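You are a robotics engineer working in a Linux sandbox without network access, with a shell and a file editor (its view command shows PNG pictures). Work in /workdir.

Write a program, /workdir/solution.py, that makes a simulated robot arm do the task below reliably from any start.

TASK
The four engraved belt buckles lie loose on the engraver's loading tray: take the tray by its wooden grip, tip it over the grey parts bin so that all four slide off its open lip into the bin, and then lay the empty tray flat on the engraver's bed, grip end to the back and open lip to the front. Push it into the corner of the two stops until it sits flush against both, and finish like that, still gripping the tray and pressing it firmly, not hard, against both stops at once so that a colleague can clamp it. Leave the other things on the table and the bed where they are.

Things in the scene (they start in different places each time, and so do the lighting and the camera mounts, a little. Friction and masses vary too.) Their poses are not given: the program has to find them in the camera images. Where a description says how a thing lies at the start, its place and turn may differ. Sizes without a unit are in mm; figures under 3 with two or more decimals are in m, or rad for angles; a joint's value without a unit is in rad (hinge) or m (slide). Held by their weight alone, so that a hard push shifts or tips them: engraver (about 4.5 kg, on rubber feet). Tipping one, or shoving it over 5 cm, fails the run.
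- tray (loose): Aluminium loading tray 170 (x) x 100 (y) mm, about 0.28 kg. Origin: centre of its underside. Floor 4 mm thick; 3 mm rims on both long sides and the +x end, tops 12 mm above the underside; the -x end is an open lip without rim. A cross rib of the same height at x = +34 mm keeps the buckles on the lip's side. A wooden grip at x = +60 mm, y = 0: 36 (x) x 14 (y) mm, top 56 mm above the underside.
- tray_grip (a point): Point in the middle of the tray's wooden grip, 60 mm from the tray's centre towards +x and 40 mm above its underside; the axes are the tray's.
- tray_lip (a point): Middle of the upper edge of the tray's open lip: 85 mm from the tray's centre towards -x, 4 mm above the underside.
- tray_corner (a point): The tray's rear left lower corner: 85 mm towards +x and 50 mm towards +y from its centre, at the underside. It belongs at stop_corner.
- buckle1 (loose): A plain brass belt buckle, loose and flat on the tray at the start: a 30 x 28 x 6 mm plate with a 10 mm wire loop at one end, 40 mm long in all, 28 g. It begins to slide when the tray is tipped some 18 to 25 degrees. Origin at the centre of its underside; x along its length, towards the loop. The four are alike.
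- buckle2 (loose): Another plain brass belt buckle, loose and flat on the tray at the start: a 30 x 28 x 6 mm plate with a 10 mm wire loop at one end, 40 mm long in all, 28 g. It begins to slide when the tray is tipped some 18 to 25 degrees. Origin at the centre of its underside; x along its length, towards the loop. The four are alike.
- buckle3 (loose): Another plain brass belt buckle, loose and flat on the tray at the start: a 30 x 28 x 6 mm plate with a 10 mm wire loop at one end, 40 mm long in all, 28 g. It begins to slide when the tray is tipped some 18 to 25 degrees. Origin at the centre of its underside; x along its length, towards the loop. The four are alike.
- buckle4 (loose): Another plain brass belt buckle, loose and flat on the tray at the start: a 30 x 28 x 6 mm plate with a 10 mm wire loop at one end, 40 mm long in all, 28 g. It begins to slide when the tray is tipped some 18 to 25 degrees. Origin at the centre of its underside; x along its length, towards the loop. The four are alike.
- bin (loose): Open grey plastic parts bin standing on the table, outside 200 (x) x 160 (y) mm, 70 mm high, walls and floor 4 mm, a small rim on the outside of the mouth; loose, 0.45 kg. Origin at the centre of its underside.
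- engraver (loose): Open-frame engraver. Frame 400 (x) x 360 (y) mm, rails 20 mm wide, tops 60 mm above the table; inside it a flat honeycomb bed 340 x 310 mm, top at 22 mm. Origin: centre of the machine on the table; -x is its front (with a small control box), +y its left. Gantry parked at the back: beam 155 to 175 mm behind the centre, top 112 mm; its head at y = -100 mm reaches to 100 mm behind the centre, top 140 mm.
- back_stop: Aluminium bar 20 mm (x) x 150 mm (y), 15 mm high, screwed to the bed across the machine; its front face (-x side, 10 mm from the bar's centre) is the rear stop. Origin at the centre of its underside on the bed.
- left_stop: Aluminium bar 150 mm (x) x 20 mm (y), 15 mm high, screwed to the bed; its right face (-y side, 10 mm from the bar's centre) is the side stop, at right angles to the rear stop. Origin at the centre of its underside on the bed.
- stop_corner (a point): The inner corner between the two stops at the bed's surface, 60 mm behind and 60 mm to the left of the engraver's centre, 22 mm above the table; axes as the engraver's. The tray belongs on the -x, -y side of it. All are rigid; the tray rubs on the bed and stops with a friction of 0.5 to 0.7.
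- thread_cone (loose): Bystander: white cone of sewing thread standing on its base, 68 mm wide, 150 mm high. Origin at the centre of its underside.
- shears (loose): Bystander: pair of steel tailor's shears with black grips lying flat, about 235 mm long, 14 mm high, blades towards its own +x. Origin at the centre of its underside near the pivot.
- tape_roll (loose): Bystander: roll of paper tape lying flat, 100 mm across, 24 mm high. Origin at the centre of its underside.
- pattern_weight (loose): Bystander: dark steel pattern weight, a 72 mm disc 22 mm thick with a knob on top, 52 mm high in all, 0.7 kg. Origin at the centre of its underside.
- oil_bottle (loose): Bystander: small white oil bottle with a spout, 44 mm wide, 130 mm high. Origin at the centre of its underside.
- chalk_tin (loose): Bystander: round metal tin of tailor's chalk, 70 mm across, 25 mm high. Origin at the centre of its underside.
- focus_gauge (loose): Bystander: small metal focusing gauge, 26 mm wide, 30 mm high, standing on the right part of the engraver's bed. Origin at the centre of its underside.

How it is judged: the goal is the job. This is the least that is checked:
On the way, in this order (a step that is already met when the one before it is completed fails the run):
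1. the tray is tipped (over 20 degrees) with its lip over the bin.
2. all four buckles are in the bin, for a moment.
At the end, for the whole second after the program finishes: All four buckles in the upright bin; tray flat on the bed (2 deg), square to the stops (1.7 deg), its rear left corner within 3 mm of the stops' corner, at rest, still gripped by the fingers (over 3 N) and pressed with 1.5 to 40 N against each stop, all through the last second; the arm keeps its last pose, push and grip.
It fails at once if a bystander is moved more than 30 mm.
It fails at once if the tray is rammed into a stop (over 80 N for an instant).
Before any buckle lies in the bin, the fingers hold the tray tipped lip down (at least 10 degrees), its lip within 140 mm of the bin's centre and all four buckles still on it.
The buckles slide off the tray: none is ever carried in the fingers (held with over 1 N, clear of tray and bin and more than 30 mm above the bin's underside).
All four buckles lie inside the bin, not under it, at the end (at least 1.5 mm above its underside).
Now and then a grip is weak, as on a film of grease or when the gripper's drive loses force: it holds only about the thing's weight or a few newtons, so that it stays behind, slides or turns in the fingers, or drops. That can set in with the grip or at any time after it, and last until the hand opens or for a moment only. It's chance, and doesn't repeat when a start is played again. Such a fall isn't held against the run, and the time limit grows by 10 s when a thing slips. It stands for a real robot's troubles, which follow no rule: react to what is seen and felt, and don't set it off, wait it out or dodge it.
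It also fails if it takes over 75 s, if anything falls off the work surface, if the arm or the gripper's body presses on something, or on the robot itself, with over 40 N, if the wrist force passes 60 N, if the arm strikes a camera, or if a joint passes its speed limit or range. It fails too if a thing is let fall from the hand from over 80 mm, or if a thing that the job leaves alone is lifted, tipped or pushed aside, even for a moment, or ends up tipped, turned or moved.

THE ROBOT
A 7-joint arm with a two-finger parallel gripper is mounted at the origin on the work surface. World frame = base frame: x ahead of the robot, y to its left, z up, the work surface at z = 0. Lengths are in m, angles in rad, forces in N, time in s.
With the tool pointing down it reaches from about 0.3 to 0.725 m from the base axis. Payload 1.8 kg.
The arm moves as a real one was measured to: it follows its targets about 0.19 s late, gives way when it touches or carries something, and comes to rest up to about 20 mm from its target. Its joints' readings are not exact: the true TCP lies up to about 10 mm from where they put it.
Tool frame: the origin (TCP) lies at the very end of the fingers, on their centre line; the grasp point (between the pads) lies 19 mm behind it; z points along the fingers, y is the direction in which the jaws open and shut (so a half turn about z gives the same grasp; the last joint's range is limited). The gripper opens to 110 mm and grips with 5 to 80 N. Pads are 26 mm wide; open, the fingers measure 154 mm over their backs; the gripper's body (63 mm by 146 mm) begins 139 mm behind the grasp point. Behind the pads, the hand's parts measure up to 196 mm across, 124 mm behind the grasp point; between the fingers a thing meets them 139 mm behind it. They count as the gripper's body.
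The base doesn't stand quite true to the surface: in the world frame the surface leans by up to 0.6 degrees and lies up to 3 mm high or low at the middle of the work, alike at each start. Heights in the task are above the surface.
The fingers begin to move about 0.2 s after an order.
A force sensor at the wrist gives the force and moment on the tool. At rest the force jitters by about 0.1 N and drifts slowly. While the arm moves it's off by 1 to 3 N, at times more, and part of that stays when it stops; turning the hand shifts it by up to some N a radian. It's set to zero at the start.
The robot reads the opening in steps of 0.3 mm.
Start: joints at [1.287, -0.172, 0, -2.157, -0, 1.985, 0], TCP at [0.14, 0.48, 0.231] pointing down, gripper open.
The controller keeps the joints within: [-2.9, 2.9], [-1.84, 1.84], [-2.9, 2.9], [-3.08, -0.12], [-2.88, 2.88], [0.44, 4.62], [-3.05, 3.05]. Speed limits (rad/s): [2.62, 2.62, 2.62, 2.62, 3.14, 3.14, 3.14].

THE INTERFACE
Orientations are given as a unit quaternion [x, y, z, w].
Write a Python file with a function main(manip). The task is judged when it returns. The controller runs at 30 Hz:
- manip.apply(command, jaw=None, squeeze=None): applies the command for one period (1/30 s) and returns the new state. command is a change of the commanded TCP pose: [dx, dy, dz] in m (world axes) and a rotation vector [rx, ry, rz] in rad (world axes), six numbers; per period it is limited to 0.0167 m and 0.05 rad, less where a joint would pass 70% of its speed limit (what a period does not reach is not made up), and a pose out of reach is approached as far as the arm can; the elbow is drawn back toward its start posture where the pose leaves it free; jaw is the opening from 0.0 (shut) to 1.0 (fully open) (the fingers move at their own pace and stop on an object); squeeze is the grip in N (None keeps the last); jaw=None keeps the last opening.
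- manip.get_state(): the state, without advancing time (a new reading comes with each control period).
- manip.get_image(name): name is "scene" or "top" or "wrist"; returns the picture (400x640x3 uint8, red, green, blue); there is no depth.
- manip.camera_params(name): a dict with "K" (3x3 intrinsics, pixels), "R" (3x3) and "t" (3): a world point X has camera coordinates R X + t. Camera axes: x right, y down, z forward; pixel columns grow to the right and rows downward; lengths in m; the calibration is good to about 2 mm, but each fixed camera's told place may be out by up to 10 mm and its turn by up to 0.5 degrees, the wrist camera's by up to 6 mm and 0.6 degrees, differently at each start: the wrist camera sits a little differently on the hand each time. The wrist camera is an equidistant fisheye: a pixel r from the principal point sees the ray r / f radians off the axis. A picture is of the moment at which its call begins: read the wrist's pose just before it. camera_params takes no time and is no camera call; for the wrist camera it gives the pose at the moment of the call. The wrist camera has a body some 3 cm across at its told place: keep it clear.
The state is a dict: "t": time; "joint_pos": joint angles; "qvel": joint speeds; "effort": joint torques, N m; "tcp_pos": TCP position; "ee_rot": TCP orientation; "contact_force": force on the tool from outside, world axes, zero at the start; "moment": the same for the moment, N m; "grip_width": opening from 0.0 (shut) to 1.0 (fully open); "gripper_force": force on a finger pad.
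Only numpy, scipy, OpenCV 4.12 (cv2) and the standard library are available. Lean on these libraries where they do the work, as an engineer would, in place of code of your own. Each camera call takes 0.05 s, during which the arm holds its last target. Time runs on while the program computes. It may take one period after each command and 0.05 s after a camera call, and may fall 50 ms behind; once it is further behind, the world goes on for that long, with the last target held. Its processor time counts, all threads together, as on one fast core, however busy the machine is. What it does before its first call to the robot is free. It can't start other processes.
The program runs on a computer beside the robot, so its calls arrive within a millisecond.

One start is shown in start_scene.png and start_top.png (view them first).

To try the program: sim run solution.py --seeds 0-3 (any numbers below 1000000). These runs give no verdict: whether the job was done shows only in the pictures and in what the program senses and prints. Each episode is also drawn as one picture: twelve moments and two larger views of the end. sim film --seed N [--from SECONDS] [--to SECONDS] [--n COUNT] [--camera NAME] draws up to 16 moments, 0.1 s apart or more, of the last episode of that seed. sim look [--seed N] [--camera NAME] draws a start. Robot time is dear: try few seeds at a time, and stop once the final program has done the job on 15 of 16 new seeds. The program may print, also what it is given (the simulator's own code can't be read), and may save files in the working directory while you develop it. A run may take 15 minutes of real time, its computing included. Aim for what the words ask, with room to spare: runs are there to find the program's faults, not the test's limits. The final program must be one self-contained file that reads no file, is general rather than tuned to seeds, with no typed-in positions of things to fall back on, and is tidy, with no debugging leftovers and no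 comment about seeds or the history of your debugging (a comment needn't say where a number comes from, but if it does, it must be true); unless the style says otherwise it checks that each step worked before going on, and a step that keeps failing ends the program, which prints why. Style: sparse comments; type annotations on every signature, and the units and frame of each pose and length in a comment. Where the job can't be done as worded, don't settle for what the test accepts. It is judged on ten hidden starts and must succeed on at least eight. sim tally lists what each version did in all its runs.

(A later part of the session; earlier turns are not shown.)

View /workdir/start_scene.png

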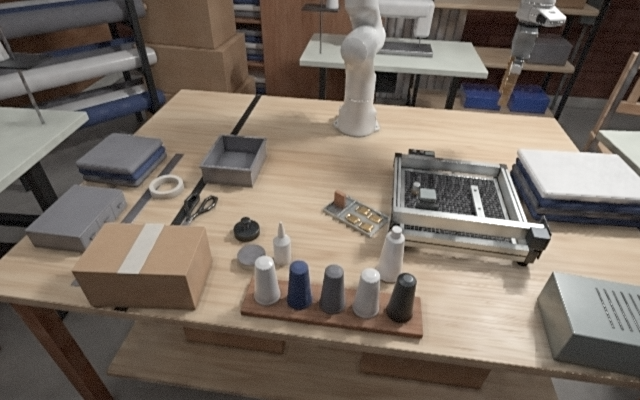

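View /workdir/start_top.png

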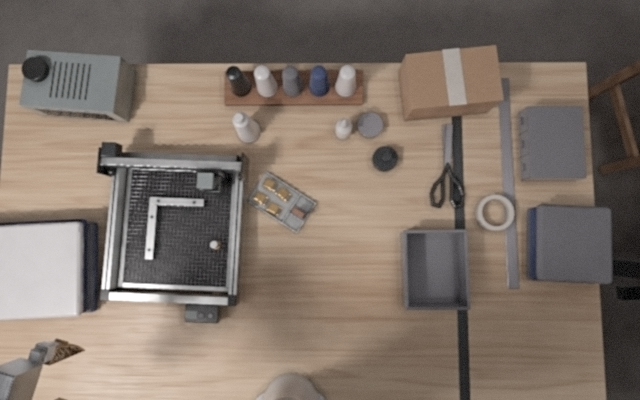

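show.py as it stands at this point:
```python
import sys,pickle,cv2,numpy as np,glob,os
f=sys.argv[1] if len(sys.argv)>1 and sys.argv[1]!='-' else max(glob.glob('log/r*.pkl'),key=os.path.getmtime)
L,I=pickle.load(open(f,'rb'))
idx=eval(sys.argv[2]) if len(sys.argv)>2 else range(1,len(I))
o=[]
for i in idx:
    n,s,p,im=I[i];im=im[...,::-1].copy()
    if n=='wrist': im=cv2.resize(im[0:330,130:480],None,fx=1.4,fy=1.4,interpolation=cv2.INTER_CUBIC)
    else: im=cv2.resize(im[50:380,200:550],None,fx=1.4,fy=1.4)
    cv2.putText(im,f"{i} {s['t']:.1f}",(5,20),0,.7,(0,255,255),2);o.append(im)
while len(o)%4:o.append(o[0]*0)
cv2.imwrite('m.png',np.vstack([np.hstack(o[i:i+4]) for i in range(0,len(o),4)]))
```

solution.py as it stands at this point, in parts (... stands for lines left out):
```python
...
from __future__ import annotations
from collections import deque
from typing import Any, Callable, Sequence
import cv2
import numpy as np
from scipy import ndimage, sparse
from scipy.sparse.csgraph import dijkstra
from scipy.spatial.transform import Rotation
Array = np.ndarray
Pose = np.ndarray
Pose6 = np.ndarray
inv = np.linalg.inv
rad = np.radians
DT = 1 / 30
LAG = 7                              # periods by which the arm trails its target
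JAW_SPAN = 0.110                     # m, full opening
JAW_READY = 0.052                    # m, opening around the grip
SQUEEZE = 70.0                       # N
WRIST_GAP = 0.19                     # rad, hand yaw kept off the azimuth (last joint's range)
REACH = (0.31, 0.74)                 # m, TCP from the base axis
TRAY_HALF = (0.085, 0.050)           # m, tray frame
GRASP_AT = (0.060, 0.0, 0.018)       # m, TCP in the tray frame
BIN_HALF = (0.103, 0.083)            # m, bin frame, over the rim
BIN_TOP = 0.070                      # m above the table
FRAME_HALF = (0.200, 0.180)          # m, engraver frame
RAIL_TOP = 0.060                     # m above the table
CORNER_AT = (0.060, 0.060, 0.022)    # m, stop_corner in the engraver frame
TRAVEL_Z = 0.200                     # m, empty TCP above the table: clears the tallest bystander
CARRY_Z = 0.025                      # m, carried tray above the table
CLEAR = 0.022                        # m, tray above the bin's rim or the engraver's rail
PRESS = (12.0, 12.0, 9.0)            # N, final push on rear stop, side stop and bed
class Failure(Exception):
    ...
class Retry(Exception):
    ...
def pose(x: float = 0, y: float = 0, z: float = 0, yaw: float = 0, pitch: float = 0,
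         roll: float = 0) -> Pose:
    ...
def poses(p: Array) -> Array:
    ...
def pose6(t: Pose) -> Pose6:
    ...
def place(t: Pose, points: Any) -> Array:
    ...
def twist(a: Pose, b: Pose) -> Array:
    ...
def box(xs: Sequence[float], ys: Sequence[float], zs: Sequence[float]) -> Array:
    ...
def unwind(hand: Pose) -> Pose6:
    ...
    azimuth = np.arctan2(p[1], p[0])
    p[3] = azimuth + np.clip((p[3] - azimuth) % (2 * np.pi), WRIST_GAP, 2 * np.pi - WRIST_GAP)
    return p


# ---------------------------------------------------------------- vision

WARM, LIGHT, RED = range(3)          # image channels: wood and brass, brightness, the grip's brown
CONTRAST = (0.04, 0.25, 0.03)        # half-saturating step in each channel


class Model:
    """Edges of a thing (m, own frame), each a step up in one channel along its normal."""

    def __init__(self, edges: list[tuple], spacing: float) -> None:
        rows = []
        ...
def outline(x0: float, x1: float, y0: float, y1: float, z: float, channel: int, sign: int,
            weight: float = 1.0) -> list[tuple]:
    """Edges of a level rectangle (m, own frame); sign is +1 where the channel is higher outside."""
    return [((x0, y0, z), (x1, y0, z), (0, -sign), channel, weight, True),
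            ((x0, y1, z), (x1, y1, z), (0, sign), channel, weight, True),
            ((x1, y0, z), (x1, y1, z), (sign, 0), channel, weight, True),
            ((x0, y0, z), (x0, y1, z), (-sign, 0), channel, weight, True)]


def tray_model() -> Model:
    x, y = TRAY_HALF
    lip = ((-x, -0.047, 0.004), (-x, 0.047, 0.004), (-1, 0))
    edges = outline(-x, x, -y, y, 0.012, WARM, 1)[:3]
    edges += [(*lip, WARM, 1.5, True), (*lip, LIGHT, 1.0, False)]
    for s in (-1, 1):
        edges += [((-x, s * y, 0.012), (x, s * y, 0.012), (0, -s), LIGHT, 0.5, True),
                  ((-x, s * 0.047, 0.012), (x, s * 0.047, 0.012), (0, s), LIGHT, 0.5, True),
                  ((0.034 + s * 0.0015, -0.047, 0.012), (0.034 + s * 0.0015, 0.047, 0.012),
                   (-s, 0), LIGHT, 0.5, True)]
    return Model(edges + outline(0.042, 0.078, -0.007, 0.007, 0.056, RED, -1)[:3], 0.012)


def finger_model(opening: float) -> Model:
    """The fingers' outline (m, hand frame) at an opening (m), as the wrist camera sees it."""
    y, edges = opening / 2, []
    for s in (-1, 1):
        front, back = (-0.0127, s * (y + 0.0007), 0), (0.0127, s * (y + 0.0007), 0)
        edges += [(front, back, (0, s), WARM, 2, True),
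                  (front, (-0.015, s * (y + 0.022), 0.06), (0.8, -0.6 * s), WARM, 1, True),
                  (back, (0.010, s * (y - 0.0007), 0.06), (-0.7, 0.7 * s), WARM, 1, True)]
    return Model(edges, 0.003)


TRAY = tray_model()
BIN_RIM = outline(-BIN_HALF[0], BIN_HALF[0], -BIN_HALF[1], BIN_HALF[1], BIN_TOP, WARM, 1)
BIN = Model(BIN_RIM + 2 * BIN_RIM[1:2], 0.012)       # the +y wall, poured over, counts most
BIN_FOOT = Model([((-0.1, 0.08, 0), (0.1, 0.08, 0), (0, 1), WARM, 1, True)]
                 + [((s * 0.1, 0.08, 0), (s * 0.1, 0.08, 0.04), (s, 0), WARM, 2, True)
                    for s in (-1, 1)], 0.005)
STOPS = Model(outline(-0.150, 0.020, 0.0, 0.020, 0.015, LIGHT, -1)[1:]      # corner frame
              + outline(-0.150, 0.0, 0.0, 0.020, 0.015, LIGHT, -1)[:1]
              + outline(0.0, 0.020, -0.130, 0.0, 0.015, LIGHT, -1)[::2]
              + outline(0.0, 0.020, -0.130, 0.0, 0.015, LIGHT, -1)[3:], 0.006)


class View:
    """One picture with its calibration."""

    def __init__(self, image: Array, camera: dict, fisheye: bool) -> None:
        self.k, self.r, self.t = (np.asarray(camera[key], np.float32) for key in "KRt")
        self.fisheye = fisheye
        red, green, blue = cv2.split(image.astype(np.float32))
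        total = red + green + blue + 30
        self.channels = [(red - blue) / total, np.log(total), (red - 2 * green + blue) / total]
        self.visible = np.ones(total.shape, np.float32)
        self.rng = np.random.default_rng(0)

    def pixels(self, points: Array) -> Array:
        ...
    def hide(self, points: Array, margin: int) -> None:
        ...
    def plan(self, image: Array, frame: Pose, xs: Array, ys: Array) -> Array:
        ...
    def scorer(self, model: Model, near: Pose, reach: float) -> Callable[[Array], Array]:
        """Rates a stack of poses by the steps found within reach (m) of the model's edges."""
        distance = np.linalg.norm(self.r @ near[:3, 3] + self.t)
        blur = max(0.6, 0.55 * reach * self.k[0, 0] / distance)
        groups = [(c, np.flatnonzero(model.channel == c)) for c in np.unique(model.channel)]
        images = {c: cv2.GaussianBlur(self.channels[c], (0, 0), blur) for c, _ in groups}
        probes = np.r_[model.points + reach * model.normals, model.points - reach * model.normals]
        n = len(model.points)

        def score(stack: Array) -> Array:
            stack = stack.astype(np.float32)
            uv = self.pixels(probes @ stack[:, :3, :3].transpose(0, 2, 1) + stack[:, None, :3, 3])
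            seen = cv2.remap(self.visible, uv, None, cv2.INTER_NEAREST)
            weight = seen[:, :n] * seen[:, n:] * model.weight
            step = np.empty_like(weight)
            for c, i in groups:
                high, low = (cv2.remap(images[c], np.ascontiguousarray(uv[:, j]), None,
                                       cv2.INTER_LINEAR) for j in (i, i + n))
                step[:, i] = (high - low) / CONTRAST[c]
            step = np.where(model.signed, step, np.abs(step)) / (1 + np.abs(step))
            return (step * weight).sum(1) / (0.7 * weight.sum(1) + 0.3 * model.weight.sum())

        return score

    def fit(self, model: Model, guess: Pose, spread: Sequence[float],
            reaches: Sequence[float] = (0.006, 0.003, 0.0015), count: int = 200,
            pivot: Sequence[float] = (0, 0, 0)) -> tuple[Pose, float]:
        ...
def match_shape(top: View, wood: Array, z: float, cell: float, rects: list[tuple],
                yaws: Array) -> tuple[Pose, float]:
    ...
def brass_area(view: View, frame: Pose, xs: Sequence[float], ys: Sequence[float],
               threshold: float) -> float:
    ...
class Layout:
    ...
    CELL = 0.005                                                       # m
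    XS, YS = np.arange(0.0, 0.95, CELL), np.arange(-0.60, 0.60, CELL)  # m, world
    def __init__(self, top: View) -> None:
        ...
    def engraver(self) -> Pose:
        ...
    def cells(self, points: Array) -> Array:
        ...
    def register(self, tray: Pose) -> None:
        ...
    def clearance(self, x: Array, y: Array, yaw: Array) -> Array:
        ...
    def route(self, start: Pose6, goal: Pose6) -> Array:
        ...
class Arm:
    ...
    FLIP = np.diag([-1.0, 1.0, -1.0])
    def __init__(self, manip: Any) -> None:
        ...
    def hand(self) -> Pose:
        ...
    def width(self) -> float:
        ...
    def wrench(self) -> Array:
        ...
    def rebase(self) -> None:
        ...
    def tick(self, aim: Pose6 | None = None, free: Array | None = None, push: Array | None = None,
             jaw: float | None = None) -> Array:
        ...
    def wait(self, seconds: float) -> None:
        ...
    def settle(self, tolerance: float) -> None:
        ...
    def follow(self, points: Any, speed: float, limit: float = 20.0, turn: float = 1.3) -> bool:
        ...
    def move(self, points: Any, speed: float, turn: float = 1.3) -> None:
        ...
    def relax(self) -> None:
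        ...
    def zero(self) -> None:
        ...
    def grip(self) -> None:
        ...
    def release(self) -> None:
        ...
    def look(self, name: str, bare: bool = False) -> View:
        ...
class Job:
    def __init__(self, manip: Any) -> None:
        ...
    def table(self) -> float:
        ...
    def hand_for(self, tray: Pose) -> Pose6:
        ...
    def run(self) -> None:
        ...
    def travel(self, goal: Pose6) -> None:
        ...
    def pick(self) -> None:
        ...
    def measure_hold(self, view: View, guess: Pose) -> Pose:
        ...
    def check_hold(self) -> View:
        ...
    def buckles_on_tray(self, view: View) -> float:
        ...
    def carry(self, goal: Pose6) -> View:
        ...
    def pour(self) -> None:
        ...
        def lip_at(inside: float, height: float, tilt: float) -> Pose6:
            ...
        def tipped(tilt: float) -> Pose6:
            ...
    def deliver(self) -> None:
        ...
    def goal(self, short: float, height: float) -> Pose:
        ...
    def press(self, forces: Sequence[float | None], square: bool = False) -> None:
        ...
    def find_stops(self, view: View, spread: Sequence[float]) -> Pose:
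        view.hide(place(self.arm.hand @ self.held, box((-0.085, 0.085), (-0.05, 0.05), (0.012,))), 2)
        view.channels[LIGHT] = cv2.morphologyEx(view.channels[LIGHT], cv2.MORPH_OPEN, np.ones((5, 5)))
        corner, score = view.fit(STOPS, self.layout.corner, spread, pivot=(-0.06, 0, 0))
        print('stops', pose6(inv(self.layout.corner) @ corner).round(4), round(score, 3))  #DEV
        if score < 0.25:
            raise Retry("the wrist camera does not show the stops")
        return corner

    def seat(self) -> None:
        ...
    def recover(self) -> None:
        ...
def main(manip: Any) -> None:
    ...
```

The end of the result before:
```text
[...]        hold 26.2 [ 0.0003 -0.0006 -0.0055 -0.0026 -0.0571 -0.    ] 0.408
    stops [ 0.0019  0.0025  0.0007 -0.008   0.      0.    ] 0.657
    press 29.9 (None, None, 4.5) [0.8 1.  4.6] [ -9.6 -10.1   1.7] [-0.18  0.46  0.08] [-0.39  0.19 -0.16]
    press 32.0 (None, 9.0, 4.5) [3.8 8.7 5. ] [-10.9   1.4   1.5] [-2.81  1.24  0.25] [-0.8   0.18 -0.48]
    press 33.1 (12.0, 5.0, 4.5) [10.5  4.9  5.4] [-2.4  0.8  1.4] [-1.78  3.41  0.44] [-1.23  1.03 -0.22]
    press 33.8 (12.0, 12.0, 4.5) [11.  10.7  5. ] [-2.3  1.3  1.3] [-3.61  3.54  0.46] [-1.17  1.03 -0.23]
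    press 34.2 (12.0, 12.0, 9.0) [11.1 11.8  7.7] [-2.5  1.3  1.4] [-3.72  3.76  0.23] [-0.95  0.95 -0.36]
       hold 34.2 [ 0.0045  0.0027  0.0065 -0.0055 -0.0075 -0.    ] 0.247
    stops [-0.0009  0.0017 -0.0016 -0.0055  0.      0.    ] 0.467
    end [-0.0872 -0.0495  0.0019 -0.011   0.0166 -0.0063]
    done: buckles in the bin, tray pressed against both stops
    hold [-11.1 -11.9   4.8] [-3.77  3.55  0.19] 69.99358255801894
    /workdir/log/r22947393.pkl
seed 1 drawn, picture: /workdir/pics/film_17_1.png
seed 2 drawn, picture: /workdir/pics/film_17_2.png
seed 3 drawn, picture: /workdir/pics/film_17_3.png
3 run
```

```bash
cd /workdir; python3 show.py log/r22973682.pkl "[4,5,6,7,9,11,12,14]"; cp m.png m2.png; python3 - <<'E'
import pickle,cv2,numpy as np
o=[]
for f in ('22948554','22973682','22947393'):
    L,I=pickle.load(open(f'/workdir/log/r{f}.pkl','rb'))
    o.append(cv2.resize(I[-3][3][20:300,210:430,::-1],None,fx=3,fy=3,interpolation=cv2.INTER_CUBIC))
cv2.imwrite('/workdir/m.png',np.hstack(o))
E
```

View /workdir/m2.png

View /workdir/m.png

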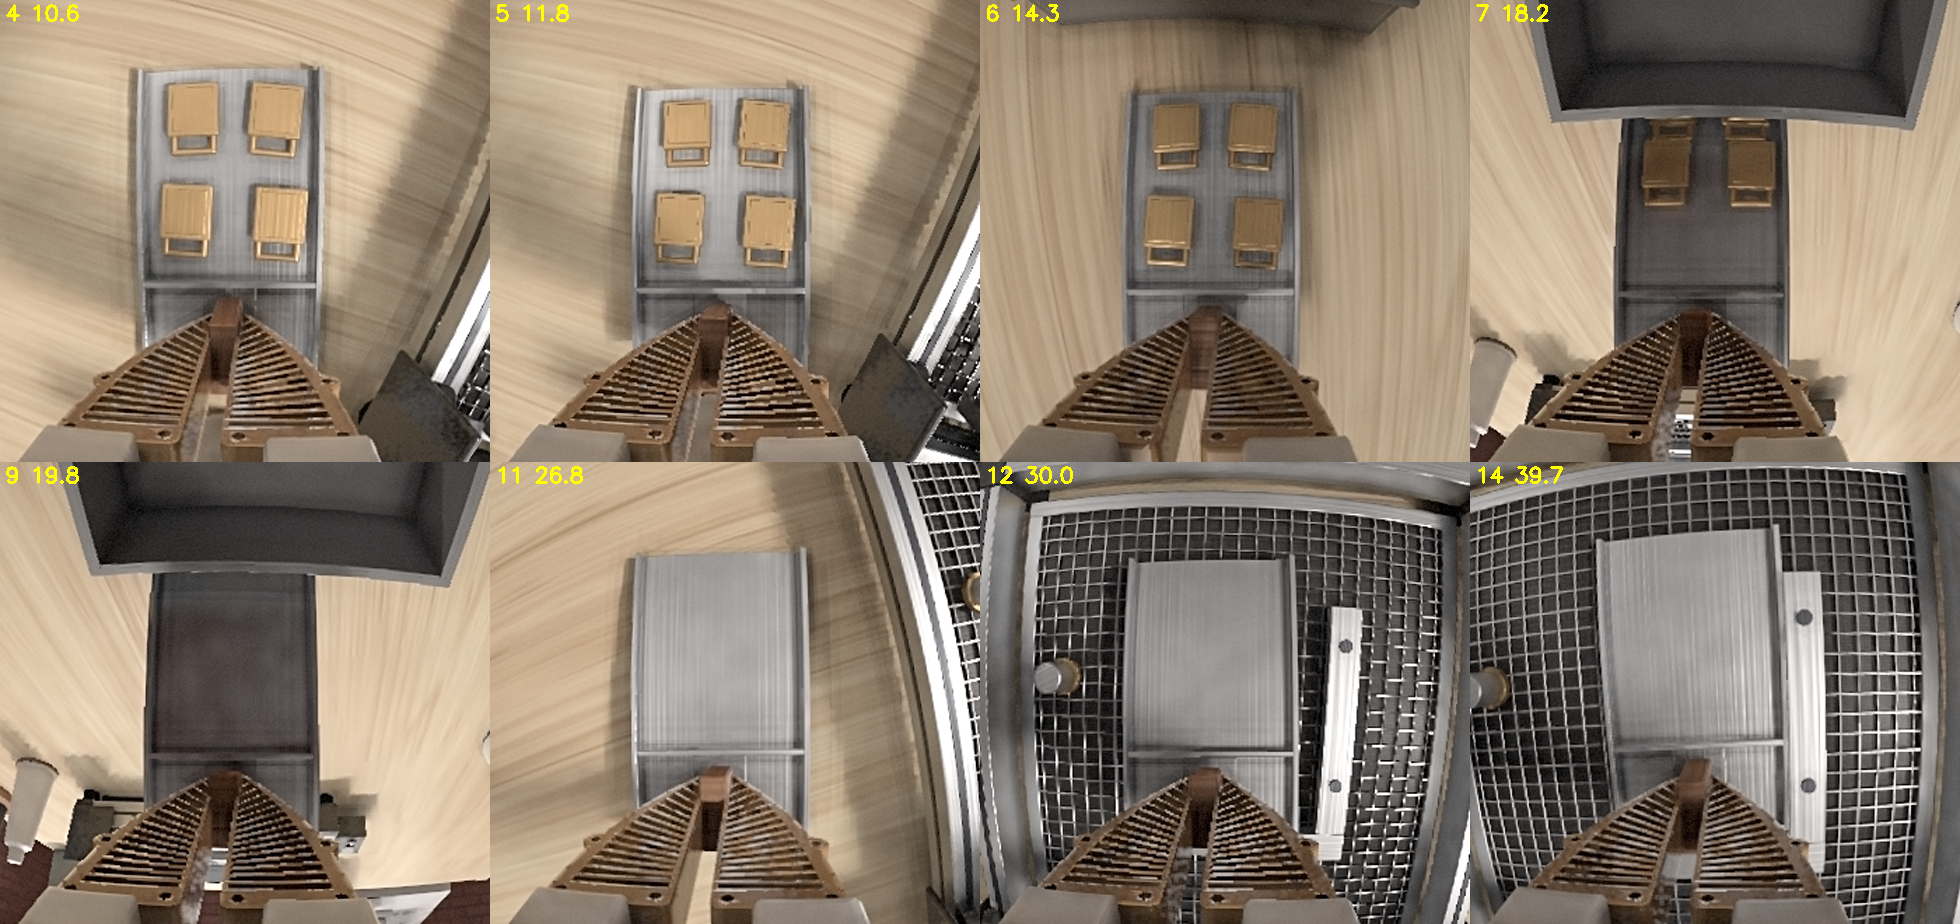

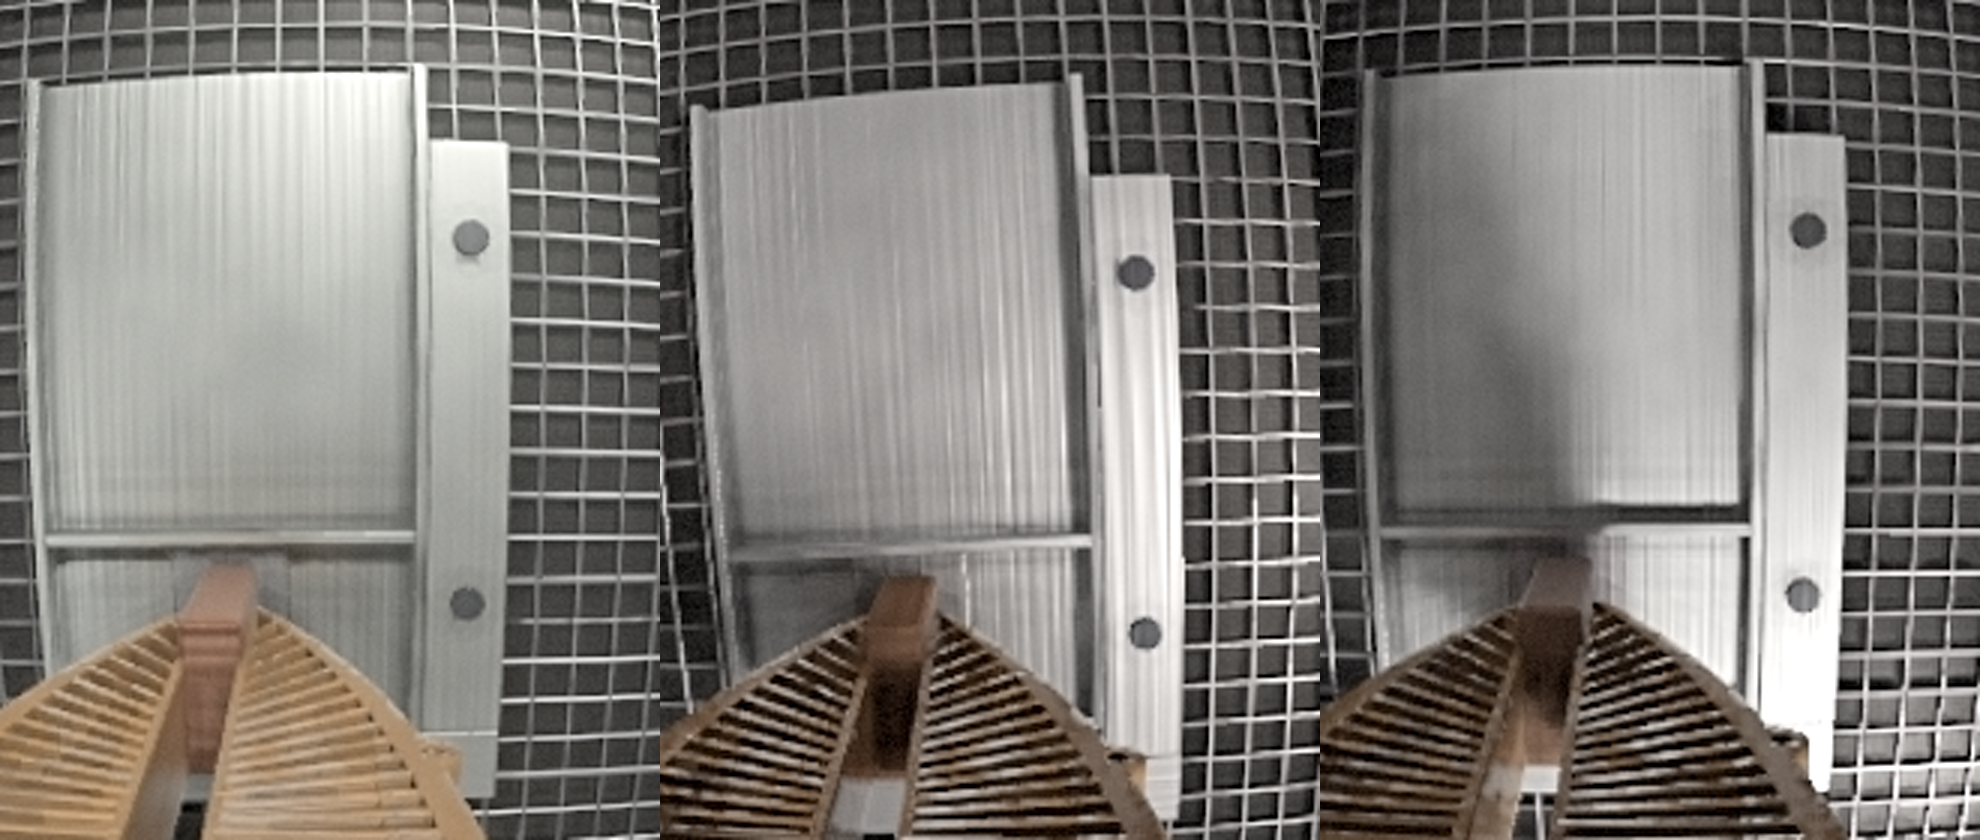

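```bash
cd /workdir; python3 - <<'E'
s=open('solution.py').read()
def rep(a,b,n=1):
    global s
    assert s.count(a)>=1,a
    s=s.replace(a,b)
rep('''WARM, LIGHT, RED = range(3)          # image channels: wood and brass, brightness, the grip's brown
CONTRAST = (0.04, 0.25, 0.03)        # half-saturating step in each channel
''','''# Image channels: wood and brass, the grip's brown, brightness, brightness without thin lines.
WARM, RED, LIGHT, SOLID = range(4)
CONTRAST = (0.04, 0.03, 0.25, 0.35)  # half-saturating step in each channel
''')
a=s.index("def tray_model");b=s.index("def finger_model")
s=s[:a]+'''def tray_model() -> Model:
    x, y = TRAY_HALF
    rims = [edge[:3] for edge in outline(-x, x, -y, y, 0.012, WARM, 1)[:3]]
    lip = ((-x, -0.047, 0.004), (-x, 0.047, 0.004), (-1, 0))
    edges = [(*edge, *feature) for edge in (*rims, lip, lip)
             for feature in ((WARM, 1.0, True), (SOLID, 0.7, False))]
    for s in (-1, 1):        # the tops of rims and rib are brighter than their flanks
        rib = 0.034 + s * 0.0015
        edges += [((-x, s * 0.047, 0.012), (x, s * 0.047, 0.012), (0, s), LIGHT, 0.7, True),
                  ((rib, -0.047, 0.012), (rib, 0.047, 0.012), (-s, 0), LIGHT, 1.0, True)]
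    return Model(edges + 2 * outline(0.042, 0.078, -0.007, 0.007, 0.056, RED, -1)[:3], 0.012)


'''+s[b:]
a=s.index("STOPS = Model");b=s.index("class View")
s=s[:a]+'''SIDE_STOP = outline(-0.150, 0.0, 0.0, 0.020, 0.015, SOLID, -1)          # corner frame
REAR_STOP = outline(0.0, 0.020, -0.130, 0.0, 0.015, SOLID, -1)
STOPS = Model(SIDE_STOP[:2] + 2 * SIDE_STOP[3:] + REAR_STOP[:1] + REAR_STOP[2:], 0.006)


'''+s[b:]
rep('''        self.channels = [(red - blue) / total, np.log(total), (red - 2 * green + blue) / total]
''','''        light = np.log(total)
        solid = cv2.morphologyEx(light, cv2.MORPH_OPEN, np.ones((3, 3))) if fisheye else light
        self.channels = [(red - blue) / total, (red - 2 * green + blue) / total, light, solid]
''')
rep('''        groups = [(c, np.flatnonzero(model.channel == c)) for c in np.unique(model.channel)]
''','''        groups = [(c, np.flatnonzero(model.channel == c)) for c in np.unique(model.channel)
                  if c != LIGHT or reach <= 0.003]
''')
rep("step = np.empty_like(weight)","step = np.zeros_like(weight)")
rep('''        view.channels[LIGHT] = cv2.morphologyEx(view.channels[LIGHT], cv2.MORPH_OPEN, np.ones((5, 5)))
''','')
open('solution.py','w').write(s)
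E
cat > off.py <<'E'
from solution import *;import pickle,time
np.set_printoptions(suppress=True,linewidth=200,precision=4)
class Fake:
    def __init__(s,I): s.I=I;s.i=0
    def get_state(s): return s.I[s.i][1]
    def camera_params(s,n): return s.I[s.i][2]
    def get_image(s,n): return s.I[s.i][3]
def load(f):
    L,I=pickle.load(open(f'log/r{f}.pkl','rb'));m=Fake(I);m.i=[i for i,x in enumerate(I) if x[0]=='wrist'][0];arm=Arm(m)
    def view(i):
        m.i=i;return arm.look(I[i][0])
    return L,I,arm,view
def draw(v,im,model,T,S=1,col=(0,0,255)):
    for u in v.pixels(place(T,model.points)): cv2.circle(im,tuple(((u+.5)*S-.5).round().astype(int).tolist()),1,col,-1)
E
cat > t8.py <<'E'
from off import *
o=[]
for f in ('22948554','22973682','22947393'):
    L,I,arm,view=load(f);row=[]
    for i in range(4,len(I)):
        if I[i][0]!='wrist' or abs(I[i][1]['t']-I[i-1][1]['t'])<.2: continue
        v=view(i);H=arm.hand;g=inv(pose(*GRASP_AT));t0=time.process_time()
        R=[v.fit(TRAY,H@g,(.004,.001,.005,.005,.06,0),count=100,pivot=(.06,0,.035)) for k in range(3)]
        print(f,i,[(pose6(inv(H)@T@pose(.06,0,.035))[[0,2,4]].round(3),round(s,2)) for T,s in R],round((time.process_time()-t0)/3,3))
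        im=cv2.resize(I[i][3][...,::-1],None,fx=2,fy=2);draw(v,im,TRAY,R[0][0],2);im=im[40:560,460:800];im[:,:]=im;cv2.putText(im,str(i),(5,20),0,.7,(0,255,255),2);row.append(im)
    o.append(np.hstack((row[:1]+row[2:4]+row[-4:-1])))
cv2.imwrite('m.png',np.vstack(o))
E
OMP_NUM_THREADS=1 python3 t8.py
```

View /workdir/m.png

```text
mount [ 0.0036 -0.0041  0.0013  0.0036  0.      0.    ] 0.498
22948554 4 [(array([-0.002,  0.016, -0.007]), 0.45), (array([-0.002,  0.016,  0.005]), 0.46), (array([-0.001,  0.014,  0.028]), 0.46)] 0.091
22948554 5 [(array([-0.002,  0.016, -0.005]), 0.46), (array([-0.002,  0.015, -0.01 ]), 0.45), (array([-0.002,  0.016, -0.015]), 0.46)] 0.086
22948554 6 [(array([-0.002,  0.018, -0.011]), 0.46), (array([-0.001,  0.017, -0.002]), 0.46), (array([-0.003,  0.019, -0.028]), 0.46)] 0.088
22948554 7 [(array([-0.012,  0.017, -0.031]), 0.29), (array([-0.012,  0.016, -0.03 ]), 0.29), (array([-0.011,  0.015, -0.017]), 0.29)] 0.091
22948554 9 [(array([0.006, 0.021, 0.057]), 0.28), (array([0.006, 0.022, 0.049]), 0.27), (array([-0.002,  0.017, -0.021]), 0.41)] 0.084
22948554 10 [(array([-0.003,  0.017, -0.032]), 0.36), (array([-0.002,  0.015, -0.016]), 0.35), (array([-0.002,  0.015, -0.015]), 0.35)] 0.086
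22948554 11 [(array([-0.003,  0.017, -0.033]), 0.3), (array([-0.002,  0.016, -0.004]), 0.3), (array([-0.002,  0.017, -0.02 ]), 0.31)] 0.089
22948554 12 [(array([-0.003,  0.017, -0.03 ]), 0.3), (array([-0.002,  0.015,  0.001]), 0.29), (array([-0.002,  0.016, -0.013]), 0.31)] 0.086
mount [ 0.0048  0.0012  0.0013 -0.0042  0.      0.    ] 0.465
22973682 4 [(array([-0.001,  0.017, -0.028]), 0.44), (array([-0.001,  0.017, -0.014]), 0.42), (array([-0.001,  0.019, -0.049]), 0.44)] 0.09
22973682 5 [(array([ 0.002,  0.013, -0.123]), 0.42), (array([ 0.011,  0.017, -0.023]), 0.29), (array([0.012, 0.015, 0.013]), 0.29)] 0.088
22973682 6 [(array([ 0.003,  0.014, -0.137]), 0.4), (array([ 0.005,  0.011, -0.085]), 0.36), (array([ 0.004,  0.015, -0.109]), 0.33)] 0.092
22973682 7 [(array([-0.002,  0.01 ,  0.048]), 0.22), (array([-0.01 ,  0.006, -0.044]), 0.25), (array([-0.011,  0.007, -0.061]), 0.25)] 0.096
22973682 9 [(array([ 0.005,  0.008, -0.18 ]), 0.36), (array([ 0.005,  0.009, -0.185]), 0.36), (array([ 0.005,  0.009, -0.184]), 0.35)] 0.093
22973682 11 [(array([ 0.002,  0.013, -0.143]), 0.42), (array([ 0.005,  0.008, -0.087]), 0.37), (array([ 0.003,  0.012, -0.14 ]), 0.43)] 0.086
22973682 12 [(array([ 0.002,  0.011, -0.205]), 0.43), (array([ 0.012,  0.009, -0.097]), 0.28), (array([ 0.003,  0.01 , -0.185]), 0.41)] 0.075
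22973682 13 [(array([0.001, 0.013, 0.   ]), 0.26), (array([0.001, 0.013, 0.002]), 0.25), (array([-0.   ,  0.014, -0.026]), 0.26)] 0.055
22973682 14 [(array([-0.   ,  0.015, -0.024]), 0.26), (array([0.002, 0.01 , 0.037]), 0.25), (array([ 0.   ,  0.014, -0.013]), 0.27)] 0.053
mount [ 0.0008 -0.0004  0.0028  0.0013  0.      0.    ] 0.515
22947393 4 [(array([-0.001,  0.014,  0.032]), 0.43), (array([-0.001,  0.016,  0.006]), 0.45), (array([-0.002,  0.018, -0.007]), 0.45)] 0.069
22947393 5 [(array([-0.001,  0.014,  0.017]), 0.42), (array([-0.001,  0.016,  0.001]), 0.44), (array([-0.001,  0.016,  0.007]), 0.44)] 0.054
22947393 6 [(array([-0.001,  0.016, -0.   ]), 0.48), (array([-0.002,  0.018, -0.022]), 0.49), (array([-0.002,  0.018, -0.012]), 0.48)] 0.057
22947393 7 [(array([ 0.006,  0.017, -0.049]), 0.28), (array([ 0.006,  0.017, -0.046]), 0.28), (array([ 0.006,  0.017, -0.059]), 0.28)] 0.058
22947393 9 [(array([-0.001,  0.015, -0.014]), 0.52), (array([-0.001,  0.016, -0.021]), 0.52), (array([-0.001,  0.016, -0.021]), 0.52)] 0.058
22947393 10 [(array([-0.001,  0.016, -0.02 ]), 0.42), (array([-0.001,  0.016, -0.011]), 0.42), (array([-0.   ,  0.017, -0.01 ]), 0.38)] 0.057
22947393 11 [(array([-0.002,  0.017, -0.029]), 0.36), (array([-0.001,  0.017, -0.025]), 0.36), (array([-0.002,  0.017, -0.028]), 0.36)] 0.055
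22947393 12 [(array([-0.002,  0.017, -0.03 ]), 0.35), (array([-0.002,  0.017, -0.029]), 0.35), (array([-0.002,  0.018, -0.036]), 0.35)] 0.055
```

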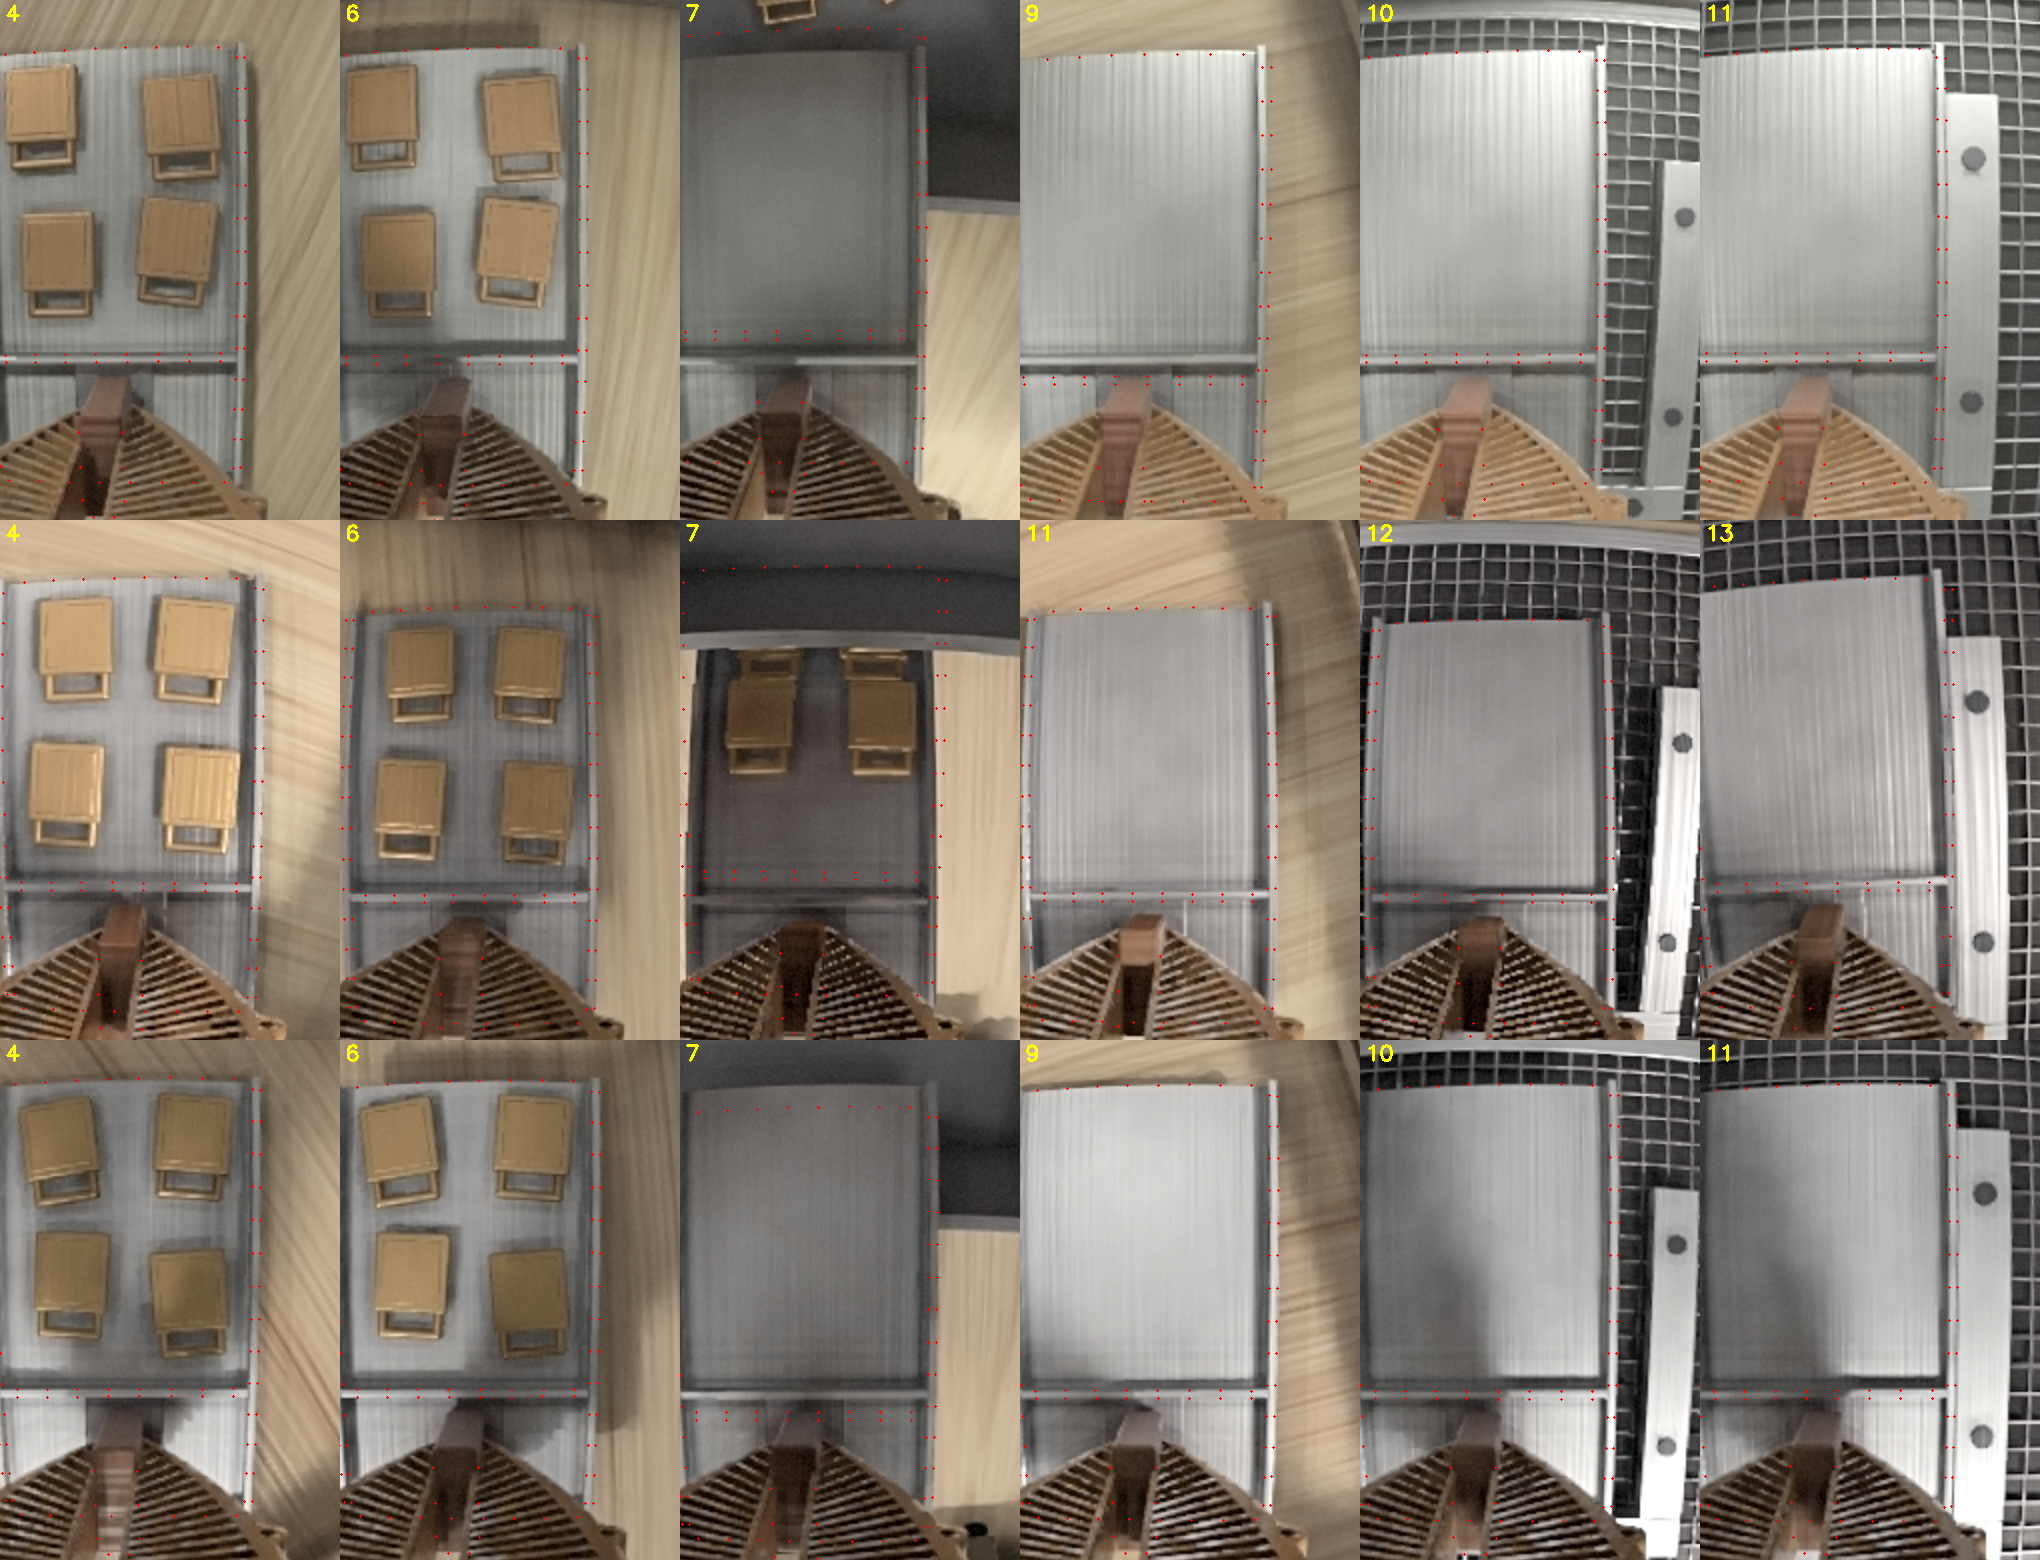

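```bash
cd /workdir; cat > t9.py <<'E'
from off import *
PAD=pose(.06,0,.035)
g=np.array([(x,0,z,0,p,0) for x in np.arange(-.006,.0061,.003) for z in np.arange(-.024,.0061,.003) for p in rad(np.r_[-60:-20:3,-20:7:1.5])])
S=PAD@poses(g)@inv(PAD);print(len(S))
for f in ('22948554','22973682','22947393'):
    L,I,arm,view=load(f);row=[]
    v=view(4);held=inv(arm.hand)@v.fit(TRAY,arm.hand@inv(pose(*GRASP_AT)),(.003,.003,0.001,.02,0,0),(.003,.0015))[0]
    for i in range(4,len(I)):
        if I[i][0]!='wrist' or abs(I[i][1]['t']-I[i-1][1]['t'])<.2: continue
        v=view(i);T=arm.hand@held;out=[]
        for reach in (.003,.002):
            t0=time.process_time()
            sc=v.scorer(TRAY,T,reach)(T@S);dt=time.process_time()-t0
            near=(abs(g[:,4]+.01)<rad(3.6))&(abs(g[:,2])<.004)&(abs(g[:,0])<.004)
            out+=[sc[near].max().round(2),sc[~near].max().round(2),g[sc.argmax()][[0,2,4]].round(3),'|']
        print(f,i,*out,round(dt,3))
E
OMP_NUM_THREADS=1 python3 t9.py
```

```text
1760
mount [ 0.0036 -0.0041  0.0013  0.0036  0.      0.    ] 0.498
22948554 4 0.39 0.37 [-0.003 -0.    -0.035] | 0.44 0.43 [ 0.    -0.    -0.009] | 0.106
22948554 5 0.39 0.38 [ 0.    -0.003  0.017] | 0.45 0.43 [ 0.    -0.    -0.009] | 0.059
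22948554 6 0.42 0.42 [ 0.003 -0.006  0.07 ] | 0.45 0.44 [ 0.     0.003 -0.009] | 0.06
22948554 7 0.32 0.32 [ 0.    -0.    -0.061] | 0.36 0.35 [ 0.    -0.    -0.035] | 0.07
22948554 9 0.36 0.34 [-0.003  0.003 -0.061] | 0.39 0.4 [-0.003  0.006 -0.087] | 0.084
22948554 10 0.2 0.2 [-0.003 -0.    -0.061] | 0.32 0.3 [-0.003  0.003 -0.061] | 0.08
22948554 11 0.2 0.2 [-0.003 -0.    -0.035] | 0.28 0.28 [-0.003  0.003 -0.061] | 0.089
22948554 12 0.2 0.2 [-0.003  0.003 -0.061] | 0.28 0.28 [-0.003  0.003 -0.061] | 0.082
mount [ 0.0048  0.0012  0.0013 -0.0042  0.      0.    ] 0.465
22973682 4 0.4 0.39 [ 0.    -0.003  0.017] | 0.43 0.43 [ 0.    -0.    -0.009] | 0.095
22973682 5 0.35 0.39 [ 0.003 -0.006 -0.087] | 0.35 0.43 [ 0.    -0.    -0.166] | 0.066
22973682 6 0.32 0.39 [ 0.     0.003 -0.192] | 0.3 0.43 [ 0.    -0.    -0.192] | 0.1
22973682 7 0.29 0.4 [ 0.    -0.    -0.271] | 0.27 0.4 [ 0.003 -0.006 -0.244] | 0.093
22973682 9 0.23 0.39 [ 0.003 -0.006 -0.192] | 0.22 0.4 [ 0.    -0.003 -0.323] | 0.091
22973682 11 0.28 0.35 [ 0.    -0.003 -0.166] | 0.28 0.39 [ 0.    -0.    -0.166] | 0.089
22973682 12 0.08 0.25 [ 0.003 -0.006 -0.192] | 0.13 0.36 [ 0.003 -0.006 -0.192] | 0.09
22973682 13 0.22 0.22 [-0.003  0.003 -0.061] | 0.22 0.22 [0.    0.003 0.096] | 0.089
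22973682 14 0.22 0.22 [-0.003  0.003 -0.061] | 0.22 0.22 [0.    0.003 0.096] | 0.084
mount [ 0.0008 -0.0004  0.0028  0.0013  0.      0.    ] 0.515
22947393 4 0.37 0.36 [ 0.    -0.003  0.017] | 0.42 0.41 [ 0.    -0.    -0.009] | 0.089
22947393 5 0.39 0.39 [ 0.    -0.003  0.017] | 0.42 0.41 [ 0.    -0.    -0.009] | 0.091
22947393 6 0.43 0.43 [ 0.    -0.006  0.017] | 0.48 0.47 [ 0.    -0.    -0.009] | 0.084
22947393 7 0.3 0.3 [ 0.    -0.    -0.061] | 0.36 0.34 [ 0.    -0.    -0.035] | 0.088
22947393 9 0.41 0.42 [ 0.003 -0.009  0.044] | 0.49 0.49 [ 0.    -0.    -0.035] | 0.087
22947393 10 0.27 0.26 [ 0.    -0.003 -0.009] | 0.39 0.37 [ 0.    -0.    -0.035] | 0.087
22947393 11 0.28 0.27 [ 0.    -0.    -0.035] | 0.32 0.31 [ 0.    -0.    -0.035] | 0.09
22947393 12 0.28 0.27 [ 0.    -0.    -0.035] | 0.32 0.31 [ 0.    -0.    -0.035] | 0.083
```

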